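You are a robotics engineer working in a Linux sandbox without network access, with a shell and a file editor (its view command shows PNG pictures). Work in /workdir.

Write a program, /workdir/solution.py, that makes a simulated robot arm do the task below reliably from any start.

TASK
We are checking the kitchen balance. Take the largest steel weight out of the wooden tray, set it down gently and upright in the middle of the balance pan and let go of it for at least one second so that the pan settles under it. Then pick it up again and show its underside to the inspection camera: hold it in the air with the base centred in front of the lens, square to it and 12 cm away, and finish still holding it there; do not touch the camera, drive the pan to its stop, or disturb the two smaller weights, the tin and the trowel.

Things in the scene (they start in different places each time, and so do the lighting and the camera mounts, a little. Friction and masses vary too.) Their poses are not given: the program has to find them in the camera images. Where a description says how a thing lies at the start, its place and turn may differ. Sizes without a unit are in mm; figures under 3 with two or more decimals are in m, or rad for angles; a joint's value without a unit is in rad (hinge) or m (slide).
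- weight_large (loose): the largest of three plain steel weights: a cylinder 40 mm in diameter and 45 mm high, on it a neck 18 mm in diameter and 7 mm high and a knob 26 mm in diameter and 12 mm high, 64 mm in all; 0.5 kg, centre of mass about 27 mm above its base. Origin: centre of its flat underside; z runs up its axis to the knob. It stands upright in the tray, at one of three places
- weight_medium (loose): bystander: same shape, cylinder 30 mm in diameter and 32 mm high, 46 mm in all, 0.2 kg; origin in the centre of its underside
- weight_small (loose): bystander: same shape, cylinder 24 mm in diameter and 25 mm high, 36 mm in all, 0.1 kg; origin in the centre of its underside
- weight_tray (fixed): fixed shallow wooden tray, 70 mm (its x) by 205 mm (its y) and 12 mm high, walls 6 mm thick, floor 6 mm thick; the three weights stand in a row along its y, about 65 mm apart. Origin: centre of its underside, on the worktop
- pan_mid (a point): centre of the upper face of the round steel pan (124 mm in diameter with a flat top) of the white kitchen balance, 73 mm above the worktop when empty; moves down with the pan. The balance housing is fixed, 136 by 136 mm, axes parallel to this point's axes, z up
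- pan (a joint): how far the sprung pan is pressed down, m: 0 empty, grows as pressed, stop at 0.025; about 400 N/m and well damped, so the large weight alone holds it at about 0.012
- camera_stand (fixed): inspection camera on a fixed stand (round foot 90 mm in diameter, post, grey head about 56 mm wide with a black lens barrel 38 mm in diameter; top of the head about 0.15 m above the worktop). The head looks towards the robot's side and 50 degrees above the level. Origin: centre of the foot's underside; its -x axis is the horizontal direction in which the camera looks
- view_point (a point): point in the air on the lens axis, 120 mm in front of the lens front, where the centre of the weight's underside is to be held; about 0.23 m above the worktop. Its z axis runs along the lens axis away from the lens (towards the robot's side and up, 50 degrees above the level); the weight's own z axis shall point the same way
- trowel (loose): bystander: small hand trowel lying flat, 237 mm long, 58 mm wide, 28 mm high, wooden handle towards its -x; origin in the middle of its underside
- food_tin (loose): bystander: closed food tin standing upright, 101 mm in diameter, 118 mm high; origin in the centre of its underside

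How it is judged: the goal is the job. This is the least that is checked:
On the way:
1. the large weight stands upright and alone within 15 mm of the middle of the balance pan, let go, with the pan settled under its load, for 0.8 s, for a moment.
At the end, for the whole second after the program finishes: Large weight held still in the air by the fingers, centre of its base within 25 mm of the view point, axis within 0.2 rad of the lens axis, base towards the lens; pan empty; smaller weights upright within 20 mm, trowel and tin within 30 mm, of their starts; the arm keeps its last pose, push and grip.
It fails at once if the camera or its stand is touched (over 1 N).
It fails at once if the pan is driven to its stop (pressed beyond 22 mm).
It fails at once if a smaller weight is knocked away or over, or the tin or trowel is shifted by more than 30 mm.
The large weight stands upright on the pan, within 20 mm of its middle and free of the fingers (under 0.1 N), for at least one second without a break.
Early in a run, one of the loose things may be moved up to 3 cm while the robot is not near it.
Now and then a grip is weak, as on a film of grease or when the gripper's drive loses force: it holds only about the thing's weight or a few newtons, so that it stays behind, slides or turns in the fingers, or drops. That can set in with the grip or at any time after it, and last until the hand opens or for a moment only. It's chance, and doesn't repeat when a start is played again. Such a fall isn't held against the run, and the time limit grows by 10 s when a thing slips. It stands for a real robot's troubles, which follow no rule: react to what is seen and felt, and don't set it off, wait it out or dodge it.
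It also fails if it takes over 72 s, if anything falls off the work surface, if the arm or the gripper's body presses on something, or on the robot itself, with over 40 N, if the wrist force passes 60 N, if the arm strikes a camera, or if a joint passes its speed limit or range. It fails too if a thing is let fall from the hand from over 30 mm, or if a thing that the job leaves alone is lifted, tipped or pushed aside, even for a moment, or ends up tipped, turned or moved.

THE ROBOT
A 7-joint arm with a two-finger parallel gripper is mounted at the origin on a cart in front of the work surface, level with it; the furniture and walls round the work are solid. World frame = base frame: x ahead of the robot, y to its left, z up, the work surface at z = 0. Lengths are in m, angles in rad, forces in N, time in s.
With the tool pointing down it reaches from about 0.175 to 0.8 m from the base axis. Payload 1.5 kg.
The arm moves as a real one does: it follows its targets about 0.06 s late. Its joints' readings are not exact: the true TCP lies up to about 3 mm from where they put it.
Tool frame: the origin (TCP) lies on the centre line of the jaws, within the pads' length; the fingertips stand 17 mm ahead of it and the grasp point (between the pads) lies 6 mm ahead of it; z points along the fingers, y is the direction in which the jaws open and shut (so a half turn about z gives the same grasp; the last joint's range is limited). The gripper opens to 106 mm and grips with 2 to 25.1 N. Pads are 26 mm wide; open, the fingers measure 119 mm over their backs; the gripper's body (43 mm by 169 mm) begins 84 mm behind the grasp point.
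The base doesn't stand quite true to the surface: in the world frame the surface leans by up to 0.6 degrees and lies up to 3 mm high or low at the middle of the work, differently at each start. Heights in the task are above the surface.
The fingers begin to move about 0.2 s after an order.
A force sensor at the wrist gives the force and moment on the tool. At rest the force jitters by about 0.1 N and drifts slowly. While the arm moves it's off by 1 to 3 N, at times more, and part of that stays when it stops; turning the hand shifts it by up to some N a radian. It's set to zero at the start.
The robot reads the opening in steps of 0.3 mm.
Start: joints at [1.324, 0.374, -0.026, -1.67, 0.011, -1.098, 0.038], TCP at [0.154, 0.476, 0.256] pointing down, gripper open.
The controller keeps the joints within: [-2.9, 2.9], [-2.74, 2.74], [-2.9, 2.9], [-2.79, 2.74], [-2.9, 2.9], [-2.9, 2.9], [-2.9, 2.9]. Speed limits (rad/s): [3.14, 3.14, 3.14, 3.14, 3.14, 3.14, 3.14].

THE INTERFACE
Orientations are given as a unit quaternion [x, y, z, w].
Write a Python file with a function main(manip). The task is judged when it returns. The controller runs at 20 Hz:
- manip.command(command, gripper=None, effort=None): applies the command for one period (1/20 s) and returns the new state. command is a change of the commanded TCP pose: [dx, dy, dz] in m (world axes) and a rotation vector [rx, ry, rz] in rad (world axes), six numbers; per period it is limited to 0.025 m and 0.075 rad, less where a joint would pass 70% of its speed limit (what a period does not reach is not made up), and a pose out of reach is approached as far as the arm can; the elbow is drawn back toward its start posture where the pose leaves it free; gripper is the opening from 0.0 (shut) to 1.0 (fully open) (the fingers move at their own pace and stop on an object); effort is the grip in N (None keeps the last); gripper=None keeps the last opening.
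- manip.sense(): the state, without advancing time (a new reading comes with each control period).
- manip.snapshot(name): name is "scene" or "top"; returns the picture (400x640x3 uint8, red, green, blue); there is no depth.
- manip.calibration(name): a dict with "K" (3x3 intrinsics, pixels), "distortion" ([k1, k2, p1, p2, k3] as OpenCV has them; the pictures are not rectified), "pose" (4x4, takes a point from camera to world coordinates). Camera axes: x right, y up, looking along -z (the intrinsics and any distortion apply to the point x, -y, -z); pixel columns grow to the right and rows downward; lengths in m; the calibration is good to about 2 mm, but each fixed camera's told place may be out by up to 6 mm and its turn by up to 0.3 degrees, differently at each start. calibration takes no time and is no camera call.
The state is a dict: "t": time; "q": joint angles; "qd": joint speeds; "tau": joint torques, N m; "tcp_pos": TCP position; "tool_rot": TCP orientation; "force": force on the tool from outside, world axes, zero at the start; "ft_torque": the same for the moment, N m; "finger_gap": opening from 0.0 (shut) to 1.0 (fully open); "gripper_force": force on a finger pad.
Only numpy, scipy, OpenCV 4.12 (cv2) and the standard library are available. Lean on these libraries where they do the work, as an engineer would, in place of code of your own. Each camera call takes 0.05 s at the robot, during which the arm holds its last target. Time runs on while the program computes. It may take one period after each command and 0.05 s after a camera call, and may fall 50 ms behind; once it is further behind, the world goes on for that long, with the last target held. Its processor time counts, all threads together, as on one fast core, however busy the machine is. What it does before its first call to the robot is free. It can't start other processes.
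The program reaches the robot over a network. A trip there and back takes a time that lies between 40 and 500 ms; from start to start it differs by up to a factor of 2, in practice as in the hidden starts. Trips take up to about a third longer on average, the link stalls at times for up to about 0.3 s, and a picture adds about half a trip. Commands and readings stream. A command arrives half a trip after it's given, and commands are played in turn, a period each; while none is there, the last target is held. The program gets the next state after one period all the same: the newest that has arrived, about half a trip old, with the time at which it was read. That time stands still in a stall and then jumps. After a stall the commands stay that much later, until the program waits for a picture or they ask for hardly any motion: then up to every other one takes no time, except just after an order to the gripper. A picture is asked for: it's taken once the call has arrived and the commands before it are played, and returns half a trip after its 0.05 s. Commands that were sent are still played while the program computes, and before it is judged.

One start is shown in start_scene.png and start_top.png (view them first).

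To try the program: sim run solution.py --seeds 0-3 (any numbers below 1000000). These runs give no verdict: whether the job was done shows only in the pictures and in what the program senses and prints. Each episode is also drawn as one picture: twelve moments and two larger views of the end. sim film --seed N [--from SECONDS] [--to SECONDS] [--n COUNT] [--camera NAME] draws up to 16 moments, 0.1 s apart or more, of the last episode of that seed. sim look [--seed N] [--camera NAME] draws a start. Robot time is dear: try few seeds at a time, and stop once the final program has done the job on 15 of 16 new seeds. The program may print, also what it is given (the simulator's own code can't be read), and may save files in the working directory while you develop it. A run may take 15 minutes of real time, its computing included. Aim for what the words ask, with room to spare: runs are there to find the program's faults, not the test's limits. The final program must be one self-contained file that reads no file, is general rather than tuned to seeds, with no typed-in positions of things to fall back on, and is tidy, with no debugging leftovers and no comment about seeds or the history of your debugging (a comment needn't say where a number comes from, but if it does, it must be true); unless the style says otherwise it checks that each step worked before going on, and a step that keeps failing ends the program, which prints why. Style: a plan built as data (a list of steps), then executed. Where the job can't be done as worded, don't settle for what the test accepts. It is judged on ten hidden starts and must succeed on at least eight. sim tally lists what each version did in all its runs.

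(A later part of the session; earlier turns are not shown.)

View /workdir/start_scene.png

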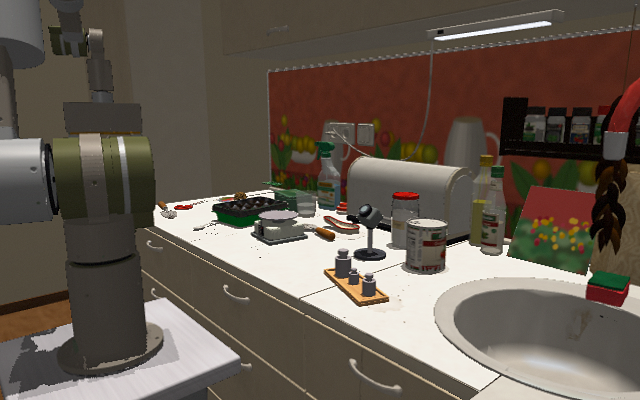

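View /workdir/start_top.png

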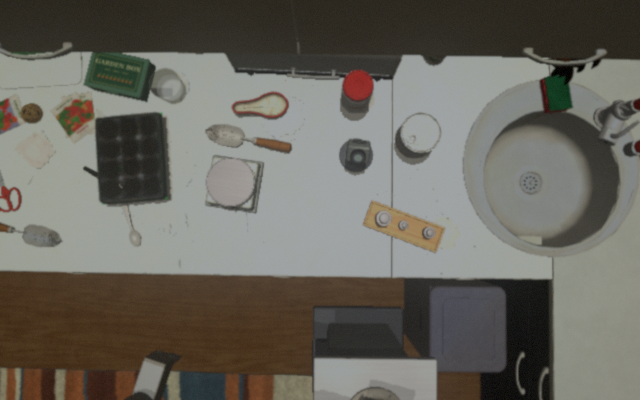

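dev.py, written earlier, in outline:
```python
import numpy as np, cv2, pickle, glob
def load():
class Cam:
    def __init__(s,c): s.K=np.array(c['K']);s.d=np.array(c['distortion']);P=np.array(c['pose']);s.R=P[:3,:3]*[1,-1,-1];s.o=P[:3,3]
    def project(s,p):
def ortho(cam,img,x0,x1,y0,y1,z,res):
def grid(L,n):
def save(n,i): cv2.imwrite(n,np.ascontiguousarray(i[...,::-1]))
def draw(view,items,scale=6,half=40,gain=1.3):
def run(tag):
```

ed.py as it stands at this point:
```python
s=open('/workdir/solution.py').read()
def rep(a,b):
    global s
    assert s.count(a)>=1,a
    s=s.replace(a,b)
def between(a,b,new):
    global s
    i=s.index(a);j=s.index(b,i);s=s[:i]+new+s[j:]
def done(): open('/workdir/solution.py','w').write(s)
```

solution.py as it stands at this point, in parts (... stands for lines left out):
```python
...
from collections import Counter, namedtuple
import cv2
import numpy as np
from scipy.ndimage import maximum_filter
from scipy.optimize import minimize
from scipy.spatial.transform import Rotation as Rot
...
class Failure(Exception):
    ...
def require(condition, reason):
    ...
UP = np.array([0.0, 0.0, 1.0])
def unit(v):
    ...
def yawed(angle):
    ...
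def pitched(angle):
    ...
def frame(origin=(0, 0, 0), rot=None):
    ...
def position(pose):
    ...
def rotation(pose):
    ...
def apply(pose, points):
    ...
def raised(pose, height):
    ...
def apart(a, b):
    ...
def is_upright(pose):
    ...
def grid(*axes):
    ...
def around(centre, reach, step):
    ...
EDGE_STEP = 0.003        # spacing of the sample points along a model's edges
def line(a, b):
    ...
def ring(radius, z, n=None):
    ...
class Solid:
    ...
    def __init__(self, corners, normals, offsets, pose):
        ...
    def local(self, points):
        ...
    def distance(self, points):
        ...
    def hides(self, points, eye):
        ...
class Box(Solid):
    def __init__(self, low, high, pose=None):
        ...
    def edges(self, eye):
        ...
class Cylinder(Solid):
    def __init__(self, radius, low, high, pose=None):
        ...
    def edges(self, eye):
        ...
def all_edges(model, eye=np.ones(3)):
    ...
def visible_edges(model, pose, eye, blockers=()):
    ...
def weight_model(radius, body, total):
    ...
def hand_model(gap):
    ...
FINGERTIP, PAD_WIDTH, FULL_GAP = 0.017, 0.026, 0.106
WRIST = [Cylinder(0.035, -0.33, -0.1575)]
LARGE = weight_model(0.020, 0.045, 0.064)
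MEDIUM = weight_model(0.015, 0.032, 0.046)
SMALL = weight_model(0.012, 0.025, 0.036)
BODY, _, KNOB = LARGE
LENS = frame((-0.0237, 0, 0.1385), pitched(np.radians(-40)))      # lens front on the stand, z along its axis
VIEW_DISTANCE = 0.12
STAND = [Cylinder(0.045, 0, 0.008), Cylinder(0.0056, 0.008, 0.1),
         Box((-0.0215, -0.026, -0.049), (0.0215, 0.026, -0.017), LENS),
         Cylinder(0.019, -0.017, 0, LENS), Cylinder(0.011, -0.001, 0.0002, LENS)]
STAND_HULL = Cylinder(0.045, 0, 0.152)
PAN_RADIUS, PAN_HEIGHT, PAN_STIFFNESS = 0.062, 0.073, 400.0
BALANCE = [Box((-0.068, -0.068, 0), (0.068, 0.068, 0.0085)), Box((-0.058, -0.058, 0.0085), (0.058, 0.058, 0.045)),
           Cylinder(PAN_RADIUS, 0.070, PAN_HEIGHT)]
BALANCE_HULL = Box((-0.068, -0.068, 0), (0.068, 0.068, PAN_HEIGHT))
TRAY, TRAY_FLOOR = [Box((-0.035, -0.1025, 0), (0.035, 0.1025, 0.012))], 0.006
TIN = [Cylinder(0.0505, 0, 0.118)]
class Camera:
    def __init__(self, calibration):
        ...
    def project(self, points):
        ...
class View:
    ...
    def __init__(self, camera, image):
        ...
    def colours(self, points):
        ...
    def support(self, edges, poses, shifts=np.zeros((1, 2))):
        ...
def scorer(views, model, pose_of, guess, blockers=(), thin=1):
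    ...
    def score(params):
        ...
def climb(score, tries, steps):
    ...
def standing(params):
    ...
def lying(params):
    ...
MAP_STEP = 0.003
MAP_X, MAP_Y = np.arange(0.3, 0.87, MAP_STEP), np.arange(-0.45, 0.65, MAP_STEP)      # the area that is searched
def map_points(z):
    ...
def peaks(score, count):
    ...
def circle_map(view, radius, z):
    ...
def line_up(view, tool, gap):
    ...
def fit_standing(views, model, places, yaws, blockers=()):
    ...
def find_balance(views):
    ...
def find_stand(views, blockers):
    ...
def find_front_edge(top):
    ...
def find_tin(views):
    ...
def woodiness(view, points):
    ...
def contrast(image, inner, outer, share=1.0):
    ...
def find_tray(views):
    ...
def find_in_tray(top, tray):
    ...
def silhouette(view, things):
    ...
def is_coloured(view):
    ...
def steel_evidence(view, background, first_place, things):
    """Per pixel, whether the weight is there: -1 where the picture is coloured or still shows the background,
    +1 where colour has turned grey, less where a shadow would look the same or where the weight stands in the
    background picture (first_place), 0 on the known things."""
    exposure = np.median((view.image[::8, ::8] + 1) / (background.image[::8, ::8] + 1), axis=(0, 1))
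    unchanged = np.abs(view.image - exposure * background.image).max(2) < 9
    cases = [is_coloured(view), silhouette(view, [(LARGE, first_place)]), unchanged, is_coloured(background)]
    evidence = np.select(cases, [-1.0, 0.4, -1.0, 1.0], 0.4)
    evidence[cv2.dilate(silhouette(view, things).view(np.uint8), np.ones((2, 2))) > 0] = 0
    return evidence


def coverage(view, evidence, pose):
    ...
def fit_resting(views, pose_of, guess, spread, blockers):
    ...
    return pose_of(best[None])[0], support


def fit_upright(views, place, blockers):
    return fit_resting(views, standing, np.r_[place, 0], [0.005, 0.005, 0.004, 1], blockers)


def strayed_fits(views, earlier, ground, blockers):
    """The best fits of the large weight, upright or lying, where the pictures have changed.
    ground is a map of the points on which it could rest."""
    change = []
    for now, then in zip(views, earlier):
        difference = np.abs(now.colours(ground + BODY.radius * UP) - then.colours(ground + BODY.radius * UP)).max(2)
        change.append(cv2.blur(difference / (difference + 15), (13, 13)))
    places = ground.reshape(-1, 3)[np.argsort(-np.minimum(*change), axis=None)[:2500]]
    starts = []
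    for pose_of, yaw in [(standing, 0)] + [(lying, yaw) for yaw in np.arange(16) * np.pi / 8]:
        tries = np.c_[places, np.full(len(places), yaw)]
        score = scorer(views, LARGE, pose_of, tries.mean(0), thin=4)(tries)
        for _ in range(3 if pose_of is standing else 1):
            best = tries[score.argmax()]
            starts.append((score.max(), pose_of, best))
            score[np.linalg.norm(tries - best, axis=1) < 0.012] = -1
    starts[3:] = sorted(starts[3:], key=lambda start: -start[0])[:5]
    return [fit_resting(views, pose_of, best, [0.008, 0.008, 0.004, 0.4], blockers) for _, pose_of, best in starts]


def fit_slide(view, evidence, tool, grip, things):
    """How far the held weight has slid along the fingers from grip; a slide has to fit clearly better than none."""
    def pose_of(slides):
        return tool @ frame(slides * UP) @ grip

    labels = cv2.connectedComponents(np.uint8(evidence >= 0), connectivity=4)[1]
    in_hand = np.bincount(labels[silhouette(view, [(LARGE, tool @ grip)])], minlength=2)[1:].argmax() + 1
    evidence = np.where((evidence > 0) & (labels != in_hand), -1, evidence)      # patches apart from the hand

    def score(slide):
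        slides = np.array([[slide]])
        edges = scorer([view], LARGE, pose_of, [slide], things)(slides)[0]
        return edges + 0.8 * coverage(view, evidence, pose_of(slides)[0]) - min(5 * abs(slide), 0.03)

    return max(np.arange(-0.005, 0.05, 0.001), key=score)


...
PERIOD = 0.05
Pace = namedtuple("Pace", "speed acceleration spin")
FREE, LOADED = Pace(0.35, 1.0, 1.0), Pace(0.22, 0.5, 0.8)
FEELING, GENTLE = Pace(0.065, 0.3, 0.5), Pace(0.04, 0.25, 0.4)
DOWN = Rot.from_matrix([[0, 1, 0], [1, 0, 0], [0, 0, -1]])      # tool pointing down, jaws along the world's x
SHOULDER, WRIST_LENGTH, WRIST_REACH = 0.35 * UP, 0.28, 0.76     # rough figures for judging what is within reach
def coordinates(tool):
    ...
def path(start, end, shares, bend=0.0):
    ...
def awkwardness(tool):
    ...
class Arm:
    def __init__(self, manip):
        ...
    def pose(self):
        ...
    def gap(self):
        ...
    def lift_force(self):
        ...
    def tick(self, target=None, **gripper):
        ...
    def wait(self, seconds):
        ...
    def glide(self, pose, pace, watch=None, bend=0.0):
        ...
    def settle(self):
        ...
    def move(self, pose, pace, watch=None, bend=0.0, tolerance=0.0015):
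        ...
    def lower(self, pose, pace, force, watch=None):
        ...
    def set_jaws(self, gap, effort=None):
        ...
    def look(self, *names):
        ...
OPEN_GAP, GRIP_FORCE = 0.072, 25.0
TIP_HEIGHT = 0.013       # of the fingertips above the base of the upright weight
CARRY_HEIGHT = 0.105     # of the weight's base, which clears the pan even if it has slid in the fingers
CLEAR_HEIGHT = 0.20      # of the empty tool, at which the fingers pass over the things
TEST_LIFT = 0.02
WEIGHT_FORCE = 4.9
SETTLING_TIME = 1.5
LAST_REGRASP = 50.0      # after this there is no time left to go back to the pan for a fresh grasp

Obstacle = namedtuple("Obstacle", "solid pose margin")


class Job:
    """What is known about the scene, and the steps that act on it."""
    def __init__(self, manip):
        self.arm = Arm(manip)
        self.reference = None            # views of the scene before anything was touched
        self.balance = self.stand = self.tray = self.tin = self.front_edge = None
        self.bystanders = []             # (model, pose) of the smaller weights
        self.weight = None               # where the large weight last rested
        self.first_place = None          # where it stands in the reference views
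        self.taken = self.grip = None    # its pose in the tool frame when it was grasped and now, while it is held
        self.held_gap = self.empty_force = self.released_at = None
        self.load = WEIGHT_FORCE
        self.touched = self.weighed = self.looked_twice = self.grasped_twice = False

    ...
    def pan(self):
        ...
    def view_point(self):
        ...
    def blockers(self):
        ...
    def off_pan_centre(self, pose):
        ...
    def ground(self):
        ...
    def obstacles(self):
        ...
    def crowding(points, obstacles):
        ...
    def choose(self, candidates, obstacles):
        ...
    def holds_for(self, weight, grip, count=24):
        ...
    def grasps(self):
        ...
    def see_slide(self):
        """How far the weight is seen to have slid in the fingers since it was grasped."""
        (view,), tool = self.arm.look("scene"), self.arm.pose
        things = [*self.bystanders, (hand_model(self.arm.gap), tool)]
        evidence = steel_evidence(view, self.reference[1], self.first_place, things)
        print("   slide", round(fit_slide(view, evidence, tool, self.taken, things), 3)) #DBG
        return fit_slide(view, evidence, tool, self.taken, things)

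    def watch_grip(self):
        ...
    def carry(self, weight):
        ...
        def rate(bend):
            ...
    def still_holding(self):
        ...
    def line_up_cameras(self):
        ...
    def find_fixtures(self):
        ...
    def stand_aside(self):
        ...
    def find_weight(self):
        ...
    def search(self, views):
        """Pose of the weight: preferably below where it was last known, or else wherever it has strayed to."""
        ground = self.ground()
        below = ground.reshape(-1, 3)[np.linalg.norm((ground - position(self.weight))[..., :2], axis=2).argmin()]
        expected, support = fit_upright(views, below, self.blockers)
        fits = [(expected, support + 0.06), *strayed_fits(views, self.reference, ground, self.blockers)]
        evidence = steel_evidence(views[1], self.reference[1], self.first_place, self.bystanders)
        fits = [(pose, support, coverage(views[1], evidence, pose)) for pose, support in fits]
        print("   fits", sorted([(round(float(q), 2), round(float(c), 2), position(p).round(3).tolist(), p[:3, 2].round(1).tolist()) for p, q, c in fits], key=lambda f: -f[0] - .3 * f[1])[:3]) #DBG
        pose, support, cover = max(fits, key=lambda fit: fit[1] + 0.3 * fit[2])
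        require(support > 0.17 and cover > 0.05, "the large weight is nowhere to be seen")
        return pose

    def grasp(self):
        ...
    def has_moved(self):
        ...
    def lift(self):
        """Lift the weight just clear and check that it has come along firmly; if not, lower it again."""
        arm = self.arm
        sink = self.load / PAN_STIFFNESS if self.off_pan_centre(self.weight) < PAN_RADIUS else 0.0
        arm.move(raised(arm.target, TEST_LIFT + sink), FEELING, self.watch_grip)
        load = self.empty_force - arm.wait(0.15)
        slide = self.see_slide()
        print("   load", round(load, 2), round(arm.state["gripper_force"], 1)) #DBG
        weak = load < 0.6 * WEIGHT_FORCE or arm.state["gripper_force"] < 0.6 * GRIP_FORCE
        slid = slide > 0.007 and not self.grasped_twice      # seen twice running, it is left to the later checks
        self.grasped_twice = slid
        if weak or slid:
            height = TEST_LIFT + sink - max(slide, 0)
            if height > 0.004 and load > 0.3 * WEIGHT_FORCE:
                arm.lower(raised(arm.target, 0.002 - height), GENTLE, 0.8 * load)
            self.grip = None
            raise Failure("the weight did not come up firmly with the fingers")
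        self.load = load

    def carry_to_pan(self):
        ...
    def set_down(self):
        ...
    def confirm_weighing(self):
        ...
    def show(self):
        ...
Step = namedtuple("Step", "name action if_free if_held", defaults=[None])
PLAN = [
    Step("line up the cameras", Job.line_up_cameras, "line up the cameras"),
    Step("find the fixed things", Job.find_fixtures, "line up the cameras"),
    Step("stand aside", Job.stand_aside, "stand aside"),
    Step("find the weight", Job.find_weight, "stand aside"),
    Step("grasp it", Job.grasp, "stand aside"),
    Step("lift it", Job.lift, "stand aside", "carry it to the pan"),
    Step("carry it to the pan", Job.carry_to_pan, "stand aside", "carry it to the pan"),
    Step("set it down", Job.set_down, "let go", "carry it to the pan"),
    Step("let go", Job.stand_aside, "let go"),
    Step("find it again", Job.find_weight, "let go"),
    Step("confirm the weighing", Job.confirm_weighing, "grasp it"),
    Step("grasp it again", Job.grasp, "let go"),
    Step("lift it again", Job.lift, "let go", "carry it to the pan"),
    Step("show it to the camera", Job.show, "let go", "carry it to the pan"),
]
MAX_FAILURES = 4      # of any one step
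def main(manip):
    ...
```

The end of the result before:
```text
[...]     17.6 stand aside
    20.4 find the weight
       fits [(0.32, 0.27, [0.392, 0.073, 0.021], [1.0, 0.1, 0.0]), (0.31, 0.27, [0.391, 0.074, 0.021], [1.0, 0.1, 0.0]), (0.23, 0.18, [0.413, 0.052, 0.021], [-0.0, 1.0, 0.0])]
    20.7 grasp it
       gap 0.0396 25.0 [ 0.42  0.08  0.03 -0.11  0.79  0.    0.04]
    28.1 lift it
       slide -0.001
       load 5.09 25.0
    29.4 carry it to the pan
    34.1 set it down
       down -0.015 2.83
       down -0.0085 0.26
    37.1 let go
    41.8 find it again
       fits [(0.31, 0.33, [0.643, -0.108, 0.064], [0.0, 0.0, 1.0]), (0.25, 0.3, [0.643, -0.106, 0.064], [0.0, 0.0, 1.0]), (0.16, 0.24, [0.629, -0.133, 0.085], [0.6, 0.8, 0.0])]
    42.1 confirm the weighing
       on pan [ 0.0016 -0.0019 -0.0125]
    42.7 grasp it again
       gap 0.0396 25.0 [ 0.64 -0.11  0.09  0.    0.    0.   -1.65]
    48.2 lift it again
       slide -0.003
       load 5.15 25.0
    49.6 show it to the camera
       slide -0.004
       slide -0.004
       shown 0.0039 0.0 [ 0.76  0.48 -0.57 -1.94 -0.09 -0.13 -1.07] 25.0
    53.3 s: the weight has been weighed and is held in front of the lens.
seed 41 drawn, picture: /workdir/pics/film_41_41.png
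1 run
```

```bash
cd /workdir; python3 - <<'E'
import dev
from solution import *
I=[]
for tag,p,pan in(('33677',(.545,.175,.02),(.511,.436,.09)),('78453',(.415,.075,.02),(.642,-.106,.09))):
    d,V=dev.run(tag);print([(k,n,round(s['t'],1)) for k,(n,_,s) in enumerate(d['shots'])])
    I+=[dev.crop(V[k][0],p) for k in(8,9)]+[dev.crop(V[12][0],pan),dev.crop(V[14][0],position(V[14][1]))]
d,V=dev.run('84787');print([(k,n,round(s['t'],1)) for k,(n,_,s) in enumerate(d['shots'])])
ref=V[1][0];tr=find_tray([V[0][0],ref])[0];w=find_in_tray(V[0][0],tr)[0]
for k in (10,13):
    v,T,g=V[k];e=steel_evidence(v,ref,w[0],[(hand_model(g),T)]);I.append(dev.crop(v,position(T)));v.image=np.dstack([e*98+98]*3);I.append(dev.crop(v,position(T)))
dev.save('a.png',dev.grid(I,4))
E
```

View /workdir/a.png

```text
[(0, 'top', 0.1), (1, 'scene', 0.2), (2, 'top', 4.8), (3, 'scene', 4.9), (4, 'top', 7.9), (5, 'scene', 8.0), (6, 'scene', 10.4), (7, 'scene', 14.4), (8, 'top', 21.6), (9, 'scene', 21.7), (10, 'scene', 30.7), (11, 'top', 43.8), (12, 'scene', 44.0), (13, 'scene', 50.8), (14, 'scene', 54.3), (15, 'scene', 54.8)]
[(0, 'top', 0.1), (1, 'scene', 0.2), (2, 'top', 4.4), (3, 'scene', 4.6), (4, 'top', 7.3), (5, 'scene', 7.4), (6, 'scene', 10.1), (7, 'scene', 14.2), (8, 'top', 20.5), (9, 'scene', 20.7), (10, 'scene', 29.3), (11, 'top', 41.9), (12, 'scene', 42.0), (13, 'scene', 49.6), (14, 'scene', 52.8), (15, 'scene', 53.3)]
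[(0, 'top', 0.1), (1, 'scene', 0.3), (2, 'top', 4.9), (3, 'scene', 5.0), (4, 'top', 8.3), (5, 'scene', 8.4), (6, 'scene', 10.9), (7, 'scene', 15.1), (8, 'top', 26.6), (9, 'scene', 26.8), (10, 'scene', 34.1), (11, 'top', 39.0), (12, 'scene', 39.2), (13, 'scene', 46.2), (14, 'scene', 49.3), (15, 'scene', 49.9), (16, 'top', 59.3), (17, 'scene', 59.5), (18, 'scene', 66.6), (19, 'top', 71.0), (20, 'scene', 71.2)]
```

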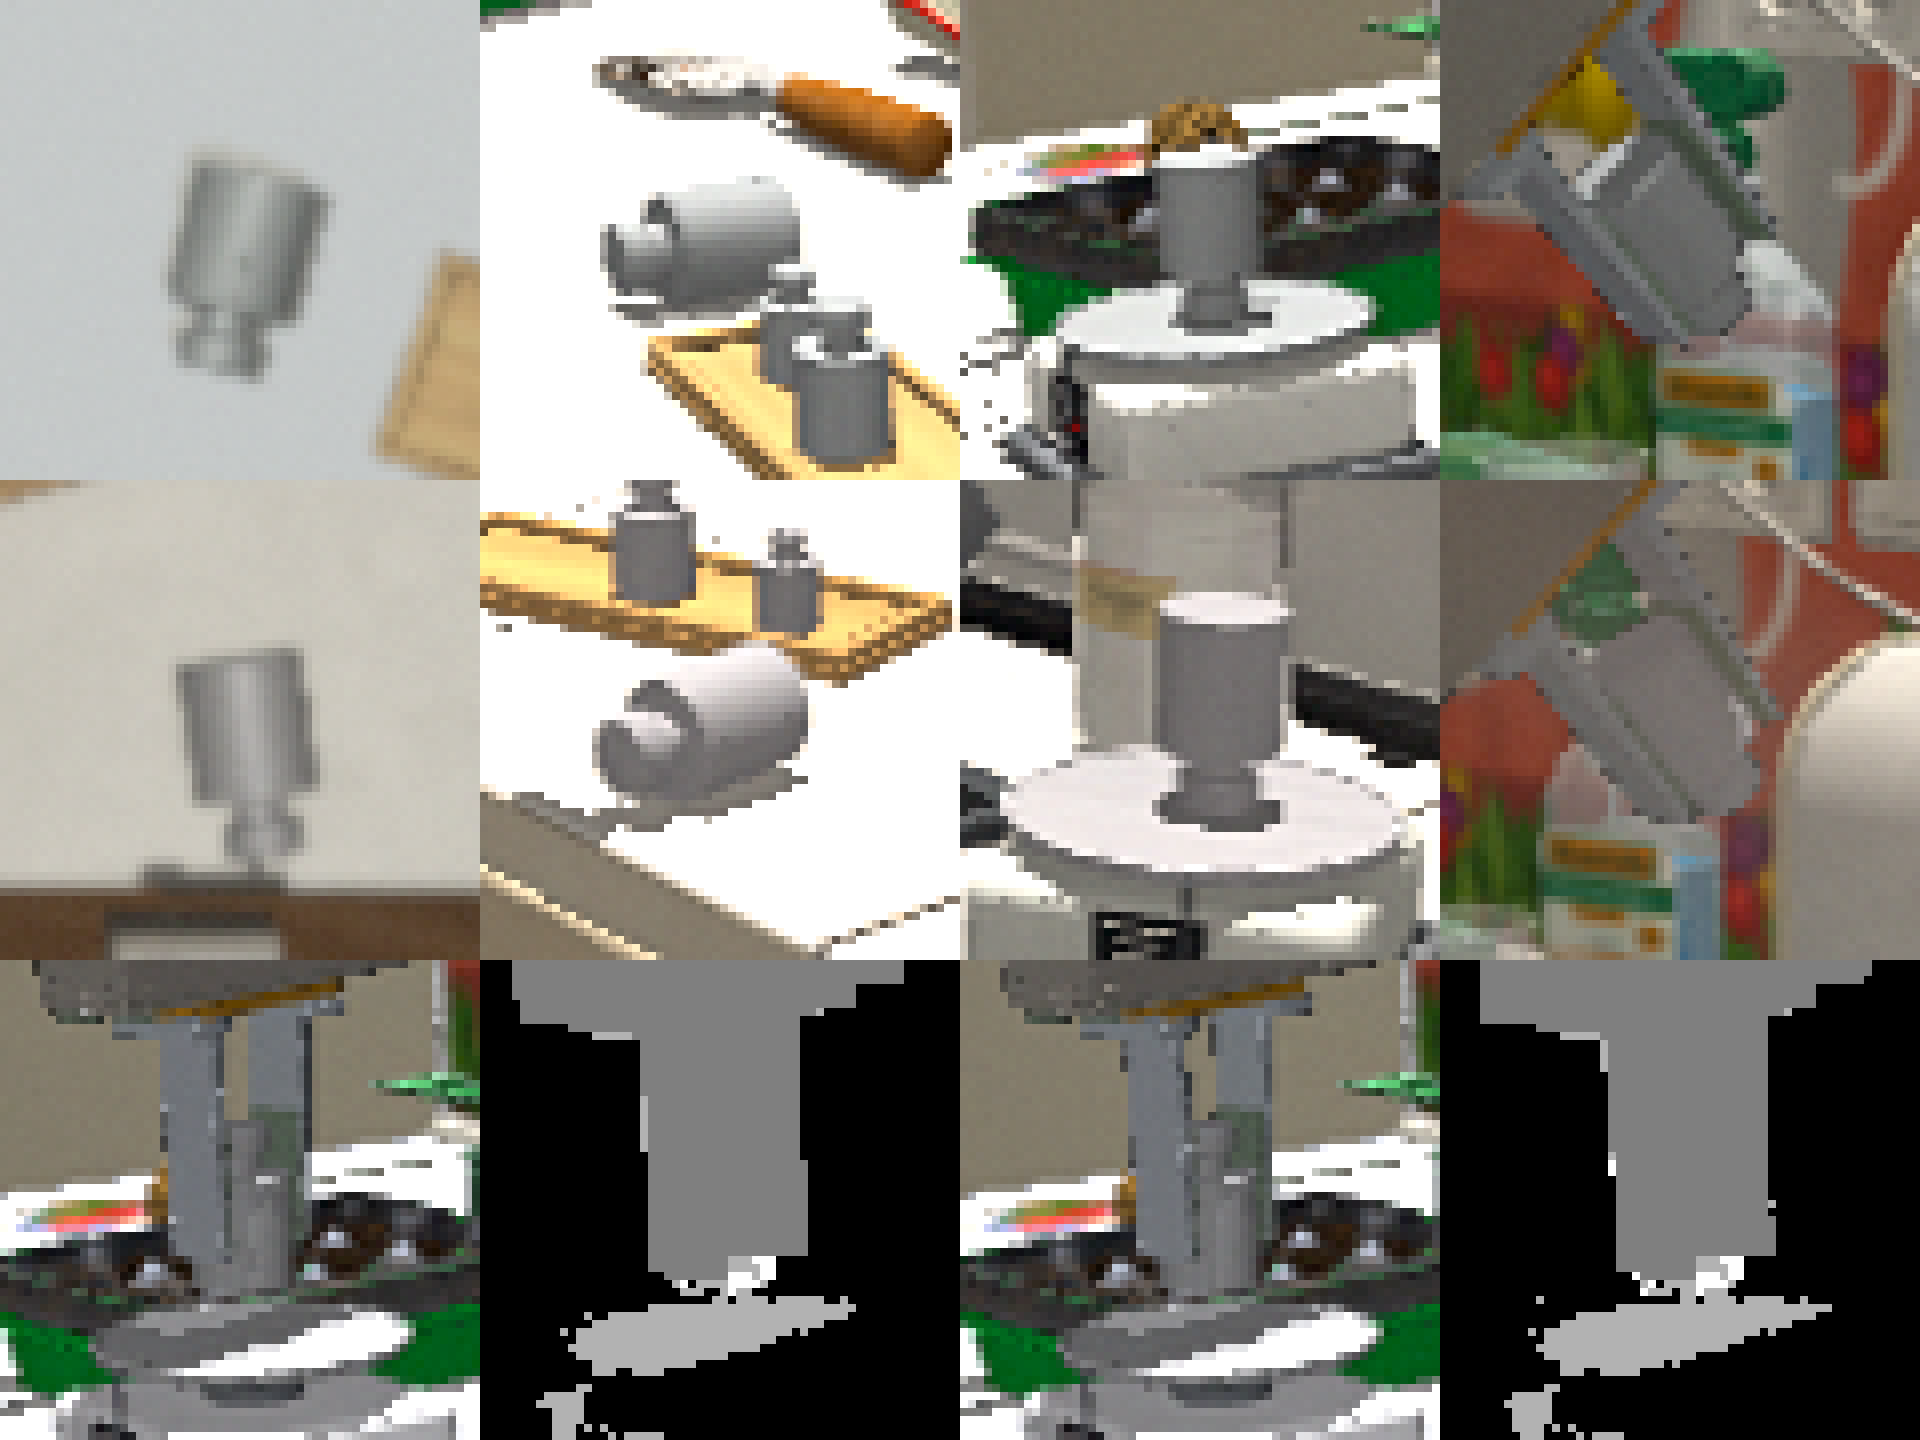

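```bash
cd /workdir; python3 - <<'E'
from ed import *
rep('''def strayed_fits(views, earlier, ground, blockers):
    """The best fits of the large weight, upright or lying, where the pictures have changed.
    ground is a map of the points on which it could rest."""''','''def strayed_fits(views, evidence, earlier, ground, blockers):
    """The best fits of the large weight, upright or lying, where the pictures have changed since the earlier ones.
    evidence has a map for each view; ground is a map of the points on which the weight could rest."""''')
between("    starts = []\n    for pose_of, yaw","def fit_slide",'''    core = np.concatenate([ring(0.7 * s.radius, z, 6)[0] for s in LARGE for z in np.arange(s.low + 0.004, s.high, 0.009)])
    starts = []
    for pose_of, yaw in [(standing, 0)] + [(lying, yaw) for yaw in np.arange(16) * np.pi / 8]:
        tries = np.c_[places, np.full(len(places), yaw)]
        inside = cv2.remap(evidence[1], *views[1].camera.project(apply(pose_of(tries), core)), cv2.INTER_LINEAR)
        score = scorer(views, LARGE, pose_of, tries[0], thin=4)(tries) + 0.3 * inside.mean(1)
        for _ in range(3 if pose_of is standing else 1):
            best = tries[score.argmax()]
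            starts.append((score.max(), best))
            score[np.linalg.norm(tries - best, axis=1) < 0.012] = -1
    spread = [0.008, 0.008, 0.004, 0.4]
    fits = [fit_resting(views, standing, best, spread, blockers) for _, best in starts[:3]]
    for _, best in sorted(starts[3:], key=lambda start: -start[0])[:4]:
        # The body's edges fit either way round: it is the knob's patch in both pictures that tells the ends apart.
        both_ways = [fit_resting(views, lying, best + [0, 0, 0, turn], spread, blockers) for turn in (0, np.pi)]
        fits.append(max(both_ways, key=lambda fit: fit[1] + sum(coverage(*pair, fit[0]) for pair in zip(views, evidence))))
    return fits


''')
rep("evidence = np.select(cases, [-1.0, 0.4, -1.0, 1.0], 0.4)","evidence = np.select(cases, [-1.0, 0.4, -1.0, 1.0], 0.4).astype(np.float32)")
between("        fits = [(expected, support + 0.06)","        print(\"   fits",'''        evidence = [steel_evidence(*pair, self.first_place, self.bystanders) for pair in zip(views, self.reference)]
        fits = [(expected, support + 0.06), *strayed_fits(views, evidence, self.reference, ground, self.blockers)]
        fits = [(pose, support, coverage(views[1], evidence[1], pose)) for pose, support in fits]
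''')
rep("key=lambda fit: fit[1] + 0.3 * fit[2]","key=lambda fit: fit[1] + 0.5 * fit[2]");rep("-f[0] - .3 * f[1]","-f[0] - .5 * f[1]")
rep("        evidence = steel_evidence(view, self.reference[1], self.first_place, things)\n","        evidence = steel_evidence(view, self.reference[1], self.first_place, things)\n        evidence[silhouette(view, [(BALANCE, self.balance)]) & (evidence > 0)] = 0      # shadow on it looks like steel\n")
between("        sink = self.load / PAN","        load = self.empty_force - arm.wait(0.15)",'''        rise = CARRY_HEIGHT - self.weight[2, 3] if self.off_pan_centre(self.weight) < PAN_RADIUS else TEST_LIFT
        arm.move(raised(arm.target, rise), FEELING, self.watch_grip)
''')
between("        slid = slide > 0.007","            if height > 0.004",'''        slid = slide > 0.007 and not self.regrasped and arm.state["t"] < LAST_REGRASP
        self.regrasped |= slid      # further slides are left to the later checks
        if weak or slid:
            height = rise - max(slide, 0)
''')
rep("grasped_twice","regrasped")
rep("LAST_REGRASP = 50.0      # after this there is no time left to go back to the pan for a fresh grasp","LAST_REGRASP = 48.0      # after this there is no time left to trade a grip that still holds for a fresh one")
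done()
E
cat > t12.py <<'E'
import dev,time,pickle,glob,sys,io,contextlib
from solution import *
from multiprocessing import Pool
np.set_printoptions(precision=3,suppress=True,linewidth=200)
class A: pass
def job(V):
    j=Job.__new__(Job);j.arm=A();j.reference=[V[0][0],V[1][0]];j.load=4.9;j.touched=True
    with contextlib.redirect_stdout(io.StringIO()): j.find_fixtures()
    return j
def hit(o,d,pose):
    o=(o-position(pose))@pose[:3,:3];d=d@pose[:3,:3];o=o+0*d;best=np.full(len(d),9.);N=np.zeros_like(d)
    for s in LARGE:
        a=(d[:,:2]**2).sum(1);b=(o[:,:2]*d[:,:2]).sum(1);c=(o[:,:2]**2).sum(1)-s.radius**2;D=b*b-a*c;t=(-b-np.sqrt(np.maximum(D,0)))/a;p=o+t[:,None]*d
        m=(D>0)&(t>1e-4)&(p[:,2]>s.low)&(p[:,2]<s.high)&(t<best);best[m]=t[m];N[m]=p[m]*[1,1,0]/s.radius
        for z,n in((s.low,-1),(s.high,1)):
            t=(z-o[:,2])/d[:,2];p=o+t[:,None]*d;m=(t>1e-4)&((p[:,:2]**2).sum(1)<s.radius**2)&(t<best);best[m]=t[m];N[m]=[0,0,n]
    return best,N@pose[:3,:3].T
def render(v,pose,L,gain,zg,blur,rng,hide):
    c=v.camera;u0,v0=[int(a[0]) for a in c.project(position(pose)[None])];px=grid(np.arange(u0-50,u0+50),np.arange(v0-50,v0+50));px=px[(px[:,0]>=0)&(px[:,0]<640)&(px[:,1]<400)]
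    xy=cv2.undistortPoints((px-c.shift+rng.normal(0,.4,2))[:,None],c.K,c.distortion)[:,0];d=unit(np.c_[xy,np.ones(len(xy))]@c.rot.T)
    t,N=hit(c.eye,d,pose);m=(t<9)&~hide[px[:,1],px[:,0]];tg=np.where(m,t,(zg-c.eye[2])/d[:,2]);P=c.eye+tg[:,None]*d;sh=hit(P,L+0*d,pose)[0]<9
    white=np.median(v.colours(map_points(0.)),axis=(0,1));im=v.image.copy();col=im[px[:,1],px[:,0]]
    col[sh&~m]*=.5;col[m]=white*np.clip(.4+gain*np.maximum(N[m]@L,0)*~sh[m],0,1)[:,None];im[px[:,1],px[:,0]]=col
    if blur: im=v.image+cv2.GaussianBlur(im-v.image,(0,0),.8)
    return View(c,im+rng.normal(0,1,im.shape))
def one(f):
    d,V=dev.run(f[7:-4]);j=job(V);out=[];rng=np.random.default_rng(int(f[7:-4]));G=j.ground().reshape(-1,3)
    for it in range(8):
        while 1:
            p=G[rng.integers(len(G))]
            if it==0: p=position(j.pan)+[*rng.uniform(-.03,.03,2),-.012];break
            if .39<p[0]<.65 and -.15<p[1]<.4 and all(s.distance(apply(np.linalg.inv(T),(p+.005*UP)[None]))>.04 for s,T in((BALANCE_HULL,j.balance),(TRAY[0],j.tray),(STAND_HULL,j.stand))): break
        pose=(standing if it<2 else lying)(np.r_[p,rng.uniform(0,6.3)][None])[0];L=unit(np.r_[rng.normal(0,.4,2),1]);g=rng.uniform(.3,.8)
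        vs=[]
        for k in(0,1):
            v=V[4+k][0];front=[(m,T) for m,T in[(BALANCE,j.balance),*j.blockers,(LARGE,j.first_place)] if k and it and np.linalg.norm((position(T)-v.camera.eye)[:2])<np.linalg.norm((p-v.camera.eye)[:2])]
            vs.append(render(v,pose,L,g,p[2],k==0,rng,silhouette(v,front)))
        j.weight=frame(p+[*rng.normal(0,.04,2),0]);t=time.process_time();buf=io.StringIO()
        try:
            with contextlib.redirect_stdout(buf): r=j.search(vs)
            e=apart(r,pose)
        except Failure: e=(9,9)
        ok=e[0]<.008 and e[1]<.25
        out.append((ok,e,f'{f} {it} {p} {pose[:3,2]} hidden {silhouette(vs[1],front)[silhouette(vs[1],[(LARGE,pose)])].mean():.2f} {np.array(e)} {time.process_time()-t:.2f}\n'+buf.getvalue()))
    return out
if __name__=='__main__':
    for tag,k in(('33677',8),('78453',8),('44262',12),('89493',9),('89493',11),('89493',13)):
        d,V=dev.run(tag);j=job(V);j.weight=j.pan if tag=='89493' else frame((.5,.1,0));print(tag,k,d['shots'][k][0])
        try: j.search([V[k][0],V[k+1][0]])
        except Failure as e: print(e)
    with Pool(4) as p: R=sum(p.map(one,sorted(glob.glob('data/r_*'))[:14]),[])
    print(sum(r[0] for r in R),len(R),np.percentile([r[1] for r in R if r[0]],[50,90],axis=0))
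    for r in R:
        if not r[0]: print(r[2])
E
OMP_NUM_THREADS=1 OPENBLAS_NUM_THREADS=1 python3 t12.py
```

```text
33677 8 top
   fits [(0.27, 0.3, [0.568, 0.173, 0.023], [-1.0, 0.2, 0.0]), (0.24, 0.28, [0.541, 0.151, 0.02], [0.0, 1.0, 0.0]), (0.24, 0.23, [0.542, 0.153, 0.022], [0.4, 0.9, 0.0])]
78453 8 top
   fits [(0.36, 0.37, [0.436, 0.08, 0.021], [-1.0, -0.2, 0.0]), (0.35, 0.37, [0.436, 0.08, 0.022], [-1.0, -0.1, 0.0]), (0.35, 0.37, [0.436, 0.08, 0.021], [-1.0, -0.2, 0.0])]
44262 12 top
   fits [(0.3, 0.42, [0.403, 0.188, 0.02], [1.0, -0.1, 0.0]), (0.25, 0.35, [0.414, 0.161, 0.018], [0.2, 1.0, 0.0]), (0.25, 0.33, [0.415, 0.161, 0.018], [0.2, 1.0, 0.0])]
89493 9 top
   fits [(0.29, 0.28, [0.458, 0.249, 0.06], [0.0, 0.0, 1.0]), (0.2, 0.36, [0.462, 0.262, 0.079], [0.5, 0.9, 0.0]), (0.2, 0.35, [0.462, 0.263, 0.079], [0.5, 0.9, 0.0])]
89493 11 top
   fits [(0.19, 0.27, [0.488, 0.263, 0.057], [0.0, 0.0, 1.0]), (0.19, 0.27, [0.476, 0.243, 0.061], [0.0, 0.0, 1.0]), (0.13, 0.36, [0.372, 0.53, 0.018], [0.7, -0.7, 0.0])]
89493 13 top
   fits [(0.18, 0.3, [0.507, 0.257, 0.056], [0.0, 0.0, 1.0]), (0.16, 0.29, [0.512, 0.264, 0.055], [0.0, 0.0, 1.0]), (0.14, 0.31, [0.502, 0.249, 0.058], [0.0, 0.0, 1.0])]
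80 112 [[0.002 0.016]
 [0.005 0.061]]
data/r_33677.pkl 5 [0.549 0.207 0.002] [-0.771  0.637  0.   ] hidden 0.00 [0.046 1.613] 0.95
   fits [(0.32, 0.33, [0.525, 0.172, 0.023], [0.7, 0.7, 0.0]), (0.31, 0.33, [0.526, 0.174, 0.022], [0.7, 0.7, 0.0]), (0.25, 0.34, [0.527, 0.17, 0.022], [0.6, 0.8, 0.0])]

data/r_33677.pkl 7 [0.462 0.246 0.002] [ 0.513 -0.858  0.   ] hidden 0.00 [0.007 0.395] 0.93
   fits [(0.24, 0.31, [0.457, 0.267, 0.022], [0.1, -1.0, 0.0]), (0.24, 0.29, [0.453, 0.266, 0.022], [0.4, -0.9, 0.0]), (0.2, 0.34, [0.478, 0.245, 0.021], [-0.9, -0.4, 0.0])]

data/r_35066.pkl 2 [ 0.618  0.381 -0.002] [0.984 0.179 0.   ] hidden 0.25 [9 9] 0.90
   fits [(0.29, 0.01, [0.596, 0.375, 0.017], [1.0, 0.2, 0.0]), (0.27, 0.02, [0.597, 0.375, 0.017], [1.0, 0.2, 0.0]), (0.16, 0.22, [0.612, 0.354, 0.018], [0.6, 0.8, 0.0])]

data/r_35066.pkl 6 [ 0.522  0.198 -0.002] [-0.976 -0.216  0.   ] hidden 0.00 [0.055 3.074] 0.95
   fits [(0.25, 0.32, [0.491, 0.188, 0.017], [1.0, 0.3, 0.0]), (0.28, 0.25, [0.498, 0.196, 0.015], [1.0, 0.3, 0.0]), (0.2, 0.36, [0.484, 0.178, 0.02], [0.9, 0.4, 0.0])]

data/r_35856.pkl 2 [0.402 0.282 0.002] [-0.901  0.433  0.   ] hidden 0.00 [0.036 1.65 ] 0.90
   fits [(0.31, 0.32, [0.389, 0.258, 0.021], [0.5, 0.9, 0.0]), (0.3, 0.32, [0.39, 0.258, 0.021], [0.5, 0.9, 0.0]), (0.28, 0.33, [0.421, 0.272, 0.022], [-0.9, 0.4, 0.0])]

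data/r_35856.pkl 4 [0.411 0.339 0.002] [-0.01  1.    0.  ] hidden 0.00 [0.05  3.089] 0.93
   fits [(0.33, 0.32, [0.413, 0.367, 0.023], [-0.0, -1.0, 0.0]), (0.33, 0.31, [0.413, 0.366, 0.023], [-0.0, -1.0, 0.0]), (0.26, 0.07, [0.431, 0.339, 0.02], [-1.0, 0.0, 0.0])]

data/r_35856.pkl 6 [0.621 0.084 0.002] [ 0.315 -0.949  0.   ] hidden 0.77 [9 9] 0.95
   fits [(0.2, -0.53, [0.62, 0.108, 0.023], [0.2, -1.0, 0.0]), (0.19, -0.51, [0.615, 0.105, 0.024], [0.3, -1.0, 0.0]), (0.19, -0.52, [0.617, 0.106, 0.023], [0.3, -1.0, 0.0])]

data/r_44262.pkl 0 [ 0.467 -0.008  0.062] [0. 0. 1.] hidden 0.00 [0.015 0.   ] 0.90
   fits [(0.24, 0.32, [0.475, 0.003, 0.058], [0.0, 0.0, 1.0]), (0.24, 0.3, [0.466, -0.007, 0.062], [0.0, 0.0, 1.0]), (0.17, 0.42, [0.5, 0.032, 0.082], [-0.7, -0.8, 0.0])]

data/r_44262.pkl 2 [ 0.63   0.339 -0.   ] [ 0.707 -0.707  0.   ] hidden 0.00 [0.034 0.834] 0.86
   fits [(0.21, 0.36, [0.602, 0.323, 0.02], [1.0, 0.0, 0.0]), (0.23, 0.27, [0.635, 0.306, 0.019], [0.3, 0.9, 0.0]), (0.21, 0.3, [0.611, 0.312, 0.02], [0.9, 0.4, 0.0])]

data/r_44262.pkl 4 [ 0.444  0.264 -0.   ] [ 0.899 -0.439  0.   ] hidden 0.00 [0.028 1.484] 0.87
   fits [(0.2, 0.52, [0.458, 0.275, 0.02], [-0.7, -0.7, 0.0]), (0.21, 0.5, [0.45, 0.282, 0.021], [-0.4, -0.9, 0.0]), (0.23, 0.45, [0.448, 0.282, 0.02], [-0.5, -0.8, 0.0])]

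data/r_44262.pkl 6 [ 0.516  0.135 -0.   ] [-0.751 -0.661  0.   ] hidden 1.00 [9 9] 0.91
   fits [(0.14, 0.25, [0.55, 0.18, 0.019], [0.2, -1.0, 0.0]), (0.11, 0.25, [0.545, 0.132, 0.02], [0.1, 1.0, 0.0]), (0.13, 0.16, [0.58, 0.175, 0.02], [-0.9, -0.4, 0.0])]

data/r_44262.pkl 7 [ 0.453  0.135 -0.   ] [0.09  0.996 0.   ] hidden 0.37 [0.017 0.158] 0.86
   fits [(0.21, 0.2, [0.45, 0.129, 0.02], [0.2, 1.0, 0.0]), (0.2, 0.18, [0.453, 0.128, 0.018], [0.2, 1.0, 0.0]), (0.15, 0.12, [0.549, 0.126, 0.021], [-0.4, 0.9, 0.0])]

data/r_50970.pkl 3 [ 0.528  0.066 -0.003] [-0.851  0.526  0.   ] hidden 0.00 [0.011 0.209] 0.96
   fits [(0.24, 0.28, [0.542, 0.044, 0.017], [-0.7, 0.7, 0.0]), (0.22, 0.29, [0.513, 0.04, 0.015], [0.6, 0.8, 0.0]), (0.22, 0.23, [0.552, 0.061, 0.015], [-0.9, 0.4, 0.0])]

data/r_50970.pkl 5 [ 0.534  0.171 -0.003] [-0.769  0.639  0.   ] hidden 0.00 [0.035 1.581] 0.93
   fits [(0.26, 0.27, [0.517, 0.149, 0.017], [0.6, 0.8, 0.0]), (0.25, 0.27, [0.517, 0.149, 0.017], [0.6, 0.8, 0.0]), (0.23, 0.23, [0.547, 0.153, 0.017], [-0.7, 0.7, 0.0])]

data/r_50970.pkl 6 [ 0.51   0.084 -0.003] [0.582 0.813 0.   ] hidden 0.00 [0.045 3.119] 0.90
   fits [(0.33, 0.3, [0.525, 0.102, 0.016], [-0.6, -0.8, 0.0]), (0.34, 0.2, [0.468, 0.34, 0.001], [0.0, 0.0, 1.0]), (0.25, 0.29, [0.497, 0.066, 0.017], [0.6, 0.8, 0.0])]

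data/r_6922.pkl 0 [0.51  0.234 0.065] [0. 0. 1.] hidden 0.00 [0.028 0.   ] 0.89
   fits [(0.25, 0.42, [0.508, 0.206, 0.065], [0.0, 0.0, 1.0]), (0.22, 0.39, [0.503, 0.211, 0.063], [0.0, 0.0, 1.0]), (0.23, 0.37, [0.533, 0.225, 0.085], [-0.9, -0.4, 0.0])]

data/r_6922.pkl 5 [0.477 0.045 0.   ] [-0.553  0.833  0.   ] hidden 0.00 [9 9] 0.94
   fits [(0.09, 0.72, [0.834, 0.635, 0.001], [0.0, 0.0, 1.0]), (0.29, 0.3, [0.488, 0.024, 0.02], [-0.6, 0.8, 0.0]), (0.09, 0.68, [0.821, 0.609, -0.0], [0.0, 0.0, 1.0])]

data/r_6922.pkl 6 [ 0.537 -0.093  0.   ] [-0.994 -0.105  0.   ] hidden 0.34 [9 9] 0.87
   fits [(0.09, 0.72, [0.835, 0.635, 0.0], [0.0, 0.0, 1.0]), (0.27, 0.32, [0.565, -0.086, 0.019], [-1.0, -0.2, 0.0]), (0.08, 0.68, [0.821, 0.607, -0.0], [0.0, 0.0, 1.0])]

data/r_6922.pkl 7 [0.585 0.384 0.   ] [0.785 0.62  0.   ] hidden 0.97 [9 9] 0.80
   fits [(0.09, 0.73, [0.835, 0.635, 0.0], [0.0, 0.0, 1.0]), (0.13, 0.6, [0.838, 0.615, 0.021], [0.2, 1.0, 0.0]), (0.13, 0.6, [0.838, 0.615, 0.021], [0.2, 1.0, 0.0])]

data/r_70443.pkl 1 [ 0.456  0.171 -0.001] [0. 0. 1.] hidden 0.00 [0.01 0.  ] 0.94
   fits [(0.25, 0.5, [0.45, 0.164, -0.0], [0.0, 0.0, 1.0]), (0.27, 0.43, [0.454, 0.17, -0.001], [0.0, 0.0, 1.0]), (0.23, 0.5, [0.458, 0.176, -0.002], [0.0, 0.0, 1.0])]

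data/r_70443.pkl 3 [ 0.648  0.081 -0.001] [0.701 0.714 0.   ] hidden 0.76 [9 9] 0.91
   fits [(0.27, -0.26, [0.63, 0.063, 0.017], [0.7, 0.7, 0.0]), (0.27, -0.26, [0.63, 0.063, 0.017], [0.7, 0.7, 0.0]), (0.18, -0.27, [0.629, 0.064, 0.018], [0.7, 0.7, 0.0])]

data/r_70443.pkl 6 [ 0.564  0.108 -0.001] [ 0.767 -0.641  0.   ] hidden 0.78 [9 9] 0.86
   fits [(0.26, -0.5, [0.546, 0.094, 0.019], [0.6, 0.8, 0.0]), (0.25, -0.5, [0.546, 0.095, 0.019], [0.6, 0.8, 0.0]), (0.25, -0.52, [0.546, 0.094, 0.02], [0.6, 0.8, 0.0])]

data/r_76105.pkl 0 [0.489 0.245 0.061] [0. 0. 1.] hidden 0.00 [9 9] 0.84
   fits [(0.15, 0.81, [0.733, 0.583, 0.021], [0.7, 0.7, 0.0]), (0.3, 0.5, [0.488, 0.241, 0.062], [0.0, 0.0, 1.0]), (0.13, 0.8, [0.73, 0.573, 0.021], [0.4, 0.9, 0.0])]

data/r_76105.pkl 3 [ 0.63   0.342 -0.   ] [ 0.57  -0.821  0.   ] hidden 0.20 [9 9] 0.88
   fits [(0.1, 0.75, [0.767, 0.621, 0.02], [-0.7, -0.7, 0.0]), (0.1, 0.71, [0.763, 0.62, 0.021], [-0.6, -0.8, 0.0]), (0.09, 0.72, [0.733, 0.576, 0.021], [0.5, 0.9, 0.0])]

data/r_76105.pkl 4 [ 0.63   0.318 -0.   ] [-0.919 -0.393  0.   ] hidden 0.10 [9 9] 0.85
   fits [(0.13, 0.73, [0.733, 0.583, 0.02], [0.7, 0.7, 0.0]), (0.1, 0.73, [0.768, 0.62, 0.02], [-0.7, -0.7, 0.0]), (0.09, 0.73, [0.732, 0.575, 0.021], [0.5, 0.9, 0.0])]

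data/r_76105.pkl 5 [ 0.579  0.162 -0.   ] [-0.962 -0.273  0.   ] hidden 0.00 [9 9] 0.90
   fits [(0.11, 0.74, [0.767, 0.62, 0.02], [-0.7, -0.7, 0.0]), (0.31, 0.31, [0.601, 0.17, 0.021], [-0.9, -0.3, 0.0]), (0.31, 0.3, [0.601, 0.171, 0.021], [-0.9, -0.3, 0.0])]

data/r_76105.pkl 7 [ 0.528  0.117 -0.   ] [-0.228  0.974  0.   ] hidden 0.00 [9 9] 0.92
   fits [(0.12, 0.8, [0.735, 0.58, 0.02], [0.6, 0.8, 0.0]), (0.36, 0.3, [0.53, 0.095, 0.02], [-0.2, 1.0, 0.0]), (0.35, 0.3, [0.532, 0.096, 0.019], [-0.2, 1.0, 0.0])]

data/r_78453.pkl 1 [ 0.558 -0.024  0.001] [0. 0. 1.] hidden 0.00 [0.026 1.571] 0.86
   fits [(0.37, 0.35, [0.546, -0.037, 0.02], [0.7, 0.7, 0.0]), (0.37, 0.35, [0.546, -0.036, 0.02], [0.7, 0.7, 0.0]), (0.41, 0.26, [0.557, -0.024, 0.0], [0.0, 0.0, 1.0])]

data/r_78453.pkl 7 [0.615 0.342 0.001] [-0.558 -0.83   0.   ] hidden 0.00 [0.066 3.063] 0.90
   fits [(0.32, 0.31, [0.593, 0.307, 0.021], [0.5, 0.9, 0.0]), (0.32, 0.31, [0.592, 0.306, 0.021], [0.5, 0.9, 0.0]), (0.3, 0.21, [0.6, 0.323, 0.021], [0.7, 0.7, 0.0])]

data/r_79556.pkl 0 [0.553 0.307 0.059] [0. 0. 1.] hidden 0.00 [0.01 0.  ] 0.86
   fits [(0.35, 0.32, [0.547, 0.299, 0.059], [0.0, 0.0, 1.0]), (0.31, 0.37, [0.555, 0.309, 0.057], [0.0, 0.0, 1.0]), (0.13, 0.54, [0.758, 0.608, 0.017], [-0.3, -1.0, 0.0])]

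data/r_79556.pkl 1 [ 0.444  0.147 -0.003] [0. 0. 1.] hidden 0.00 [0.026 1.571] 0.81
   fits [(0.33, 0.34, [0.454, 0.16, 0.017], [-0.5, -0.9, 0.0]), (0.35, 0.27, [0.444, 0.148, -0.003], [0.0, 0.0, 1.0]), (0.31, 0.34, [0.453, 0.16, 0.017], [-0.5, -0.9, 0.0])]

data/r_79556.pkl 3 [ 0.429  0.15  -0.003] [0.823 0.568 0.   ] hidden 0.00 [0.051 3.082] 0.86
   fits [(0.28, 0.3, [0.451, 0.168, 0.017], [-0.8, -0.6, 0.0]), (0.28, 0.3, [0.451, 0.168, 0.017], [-0.8, -0.6, 0.0]), (0.26, 0.22, [0.451, 0.162, 0.018], [-0.9, -0.5, 0.0])]
```

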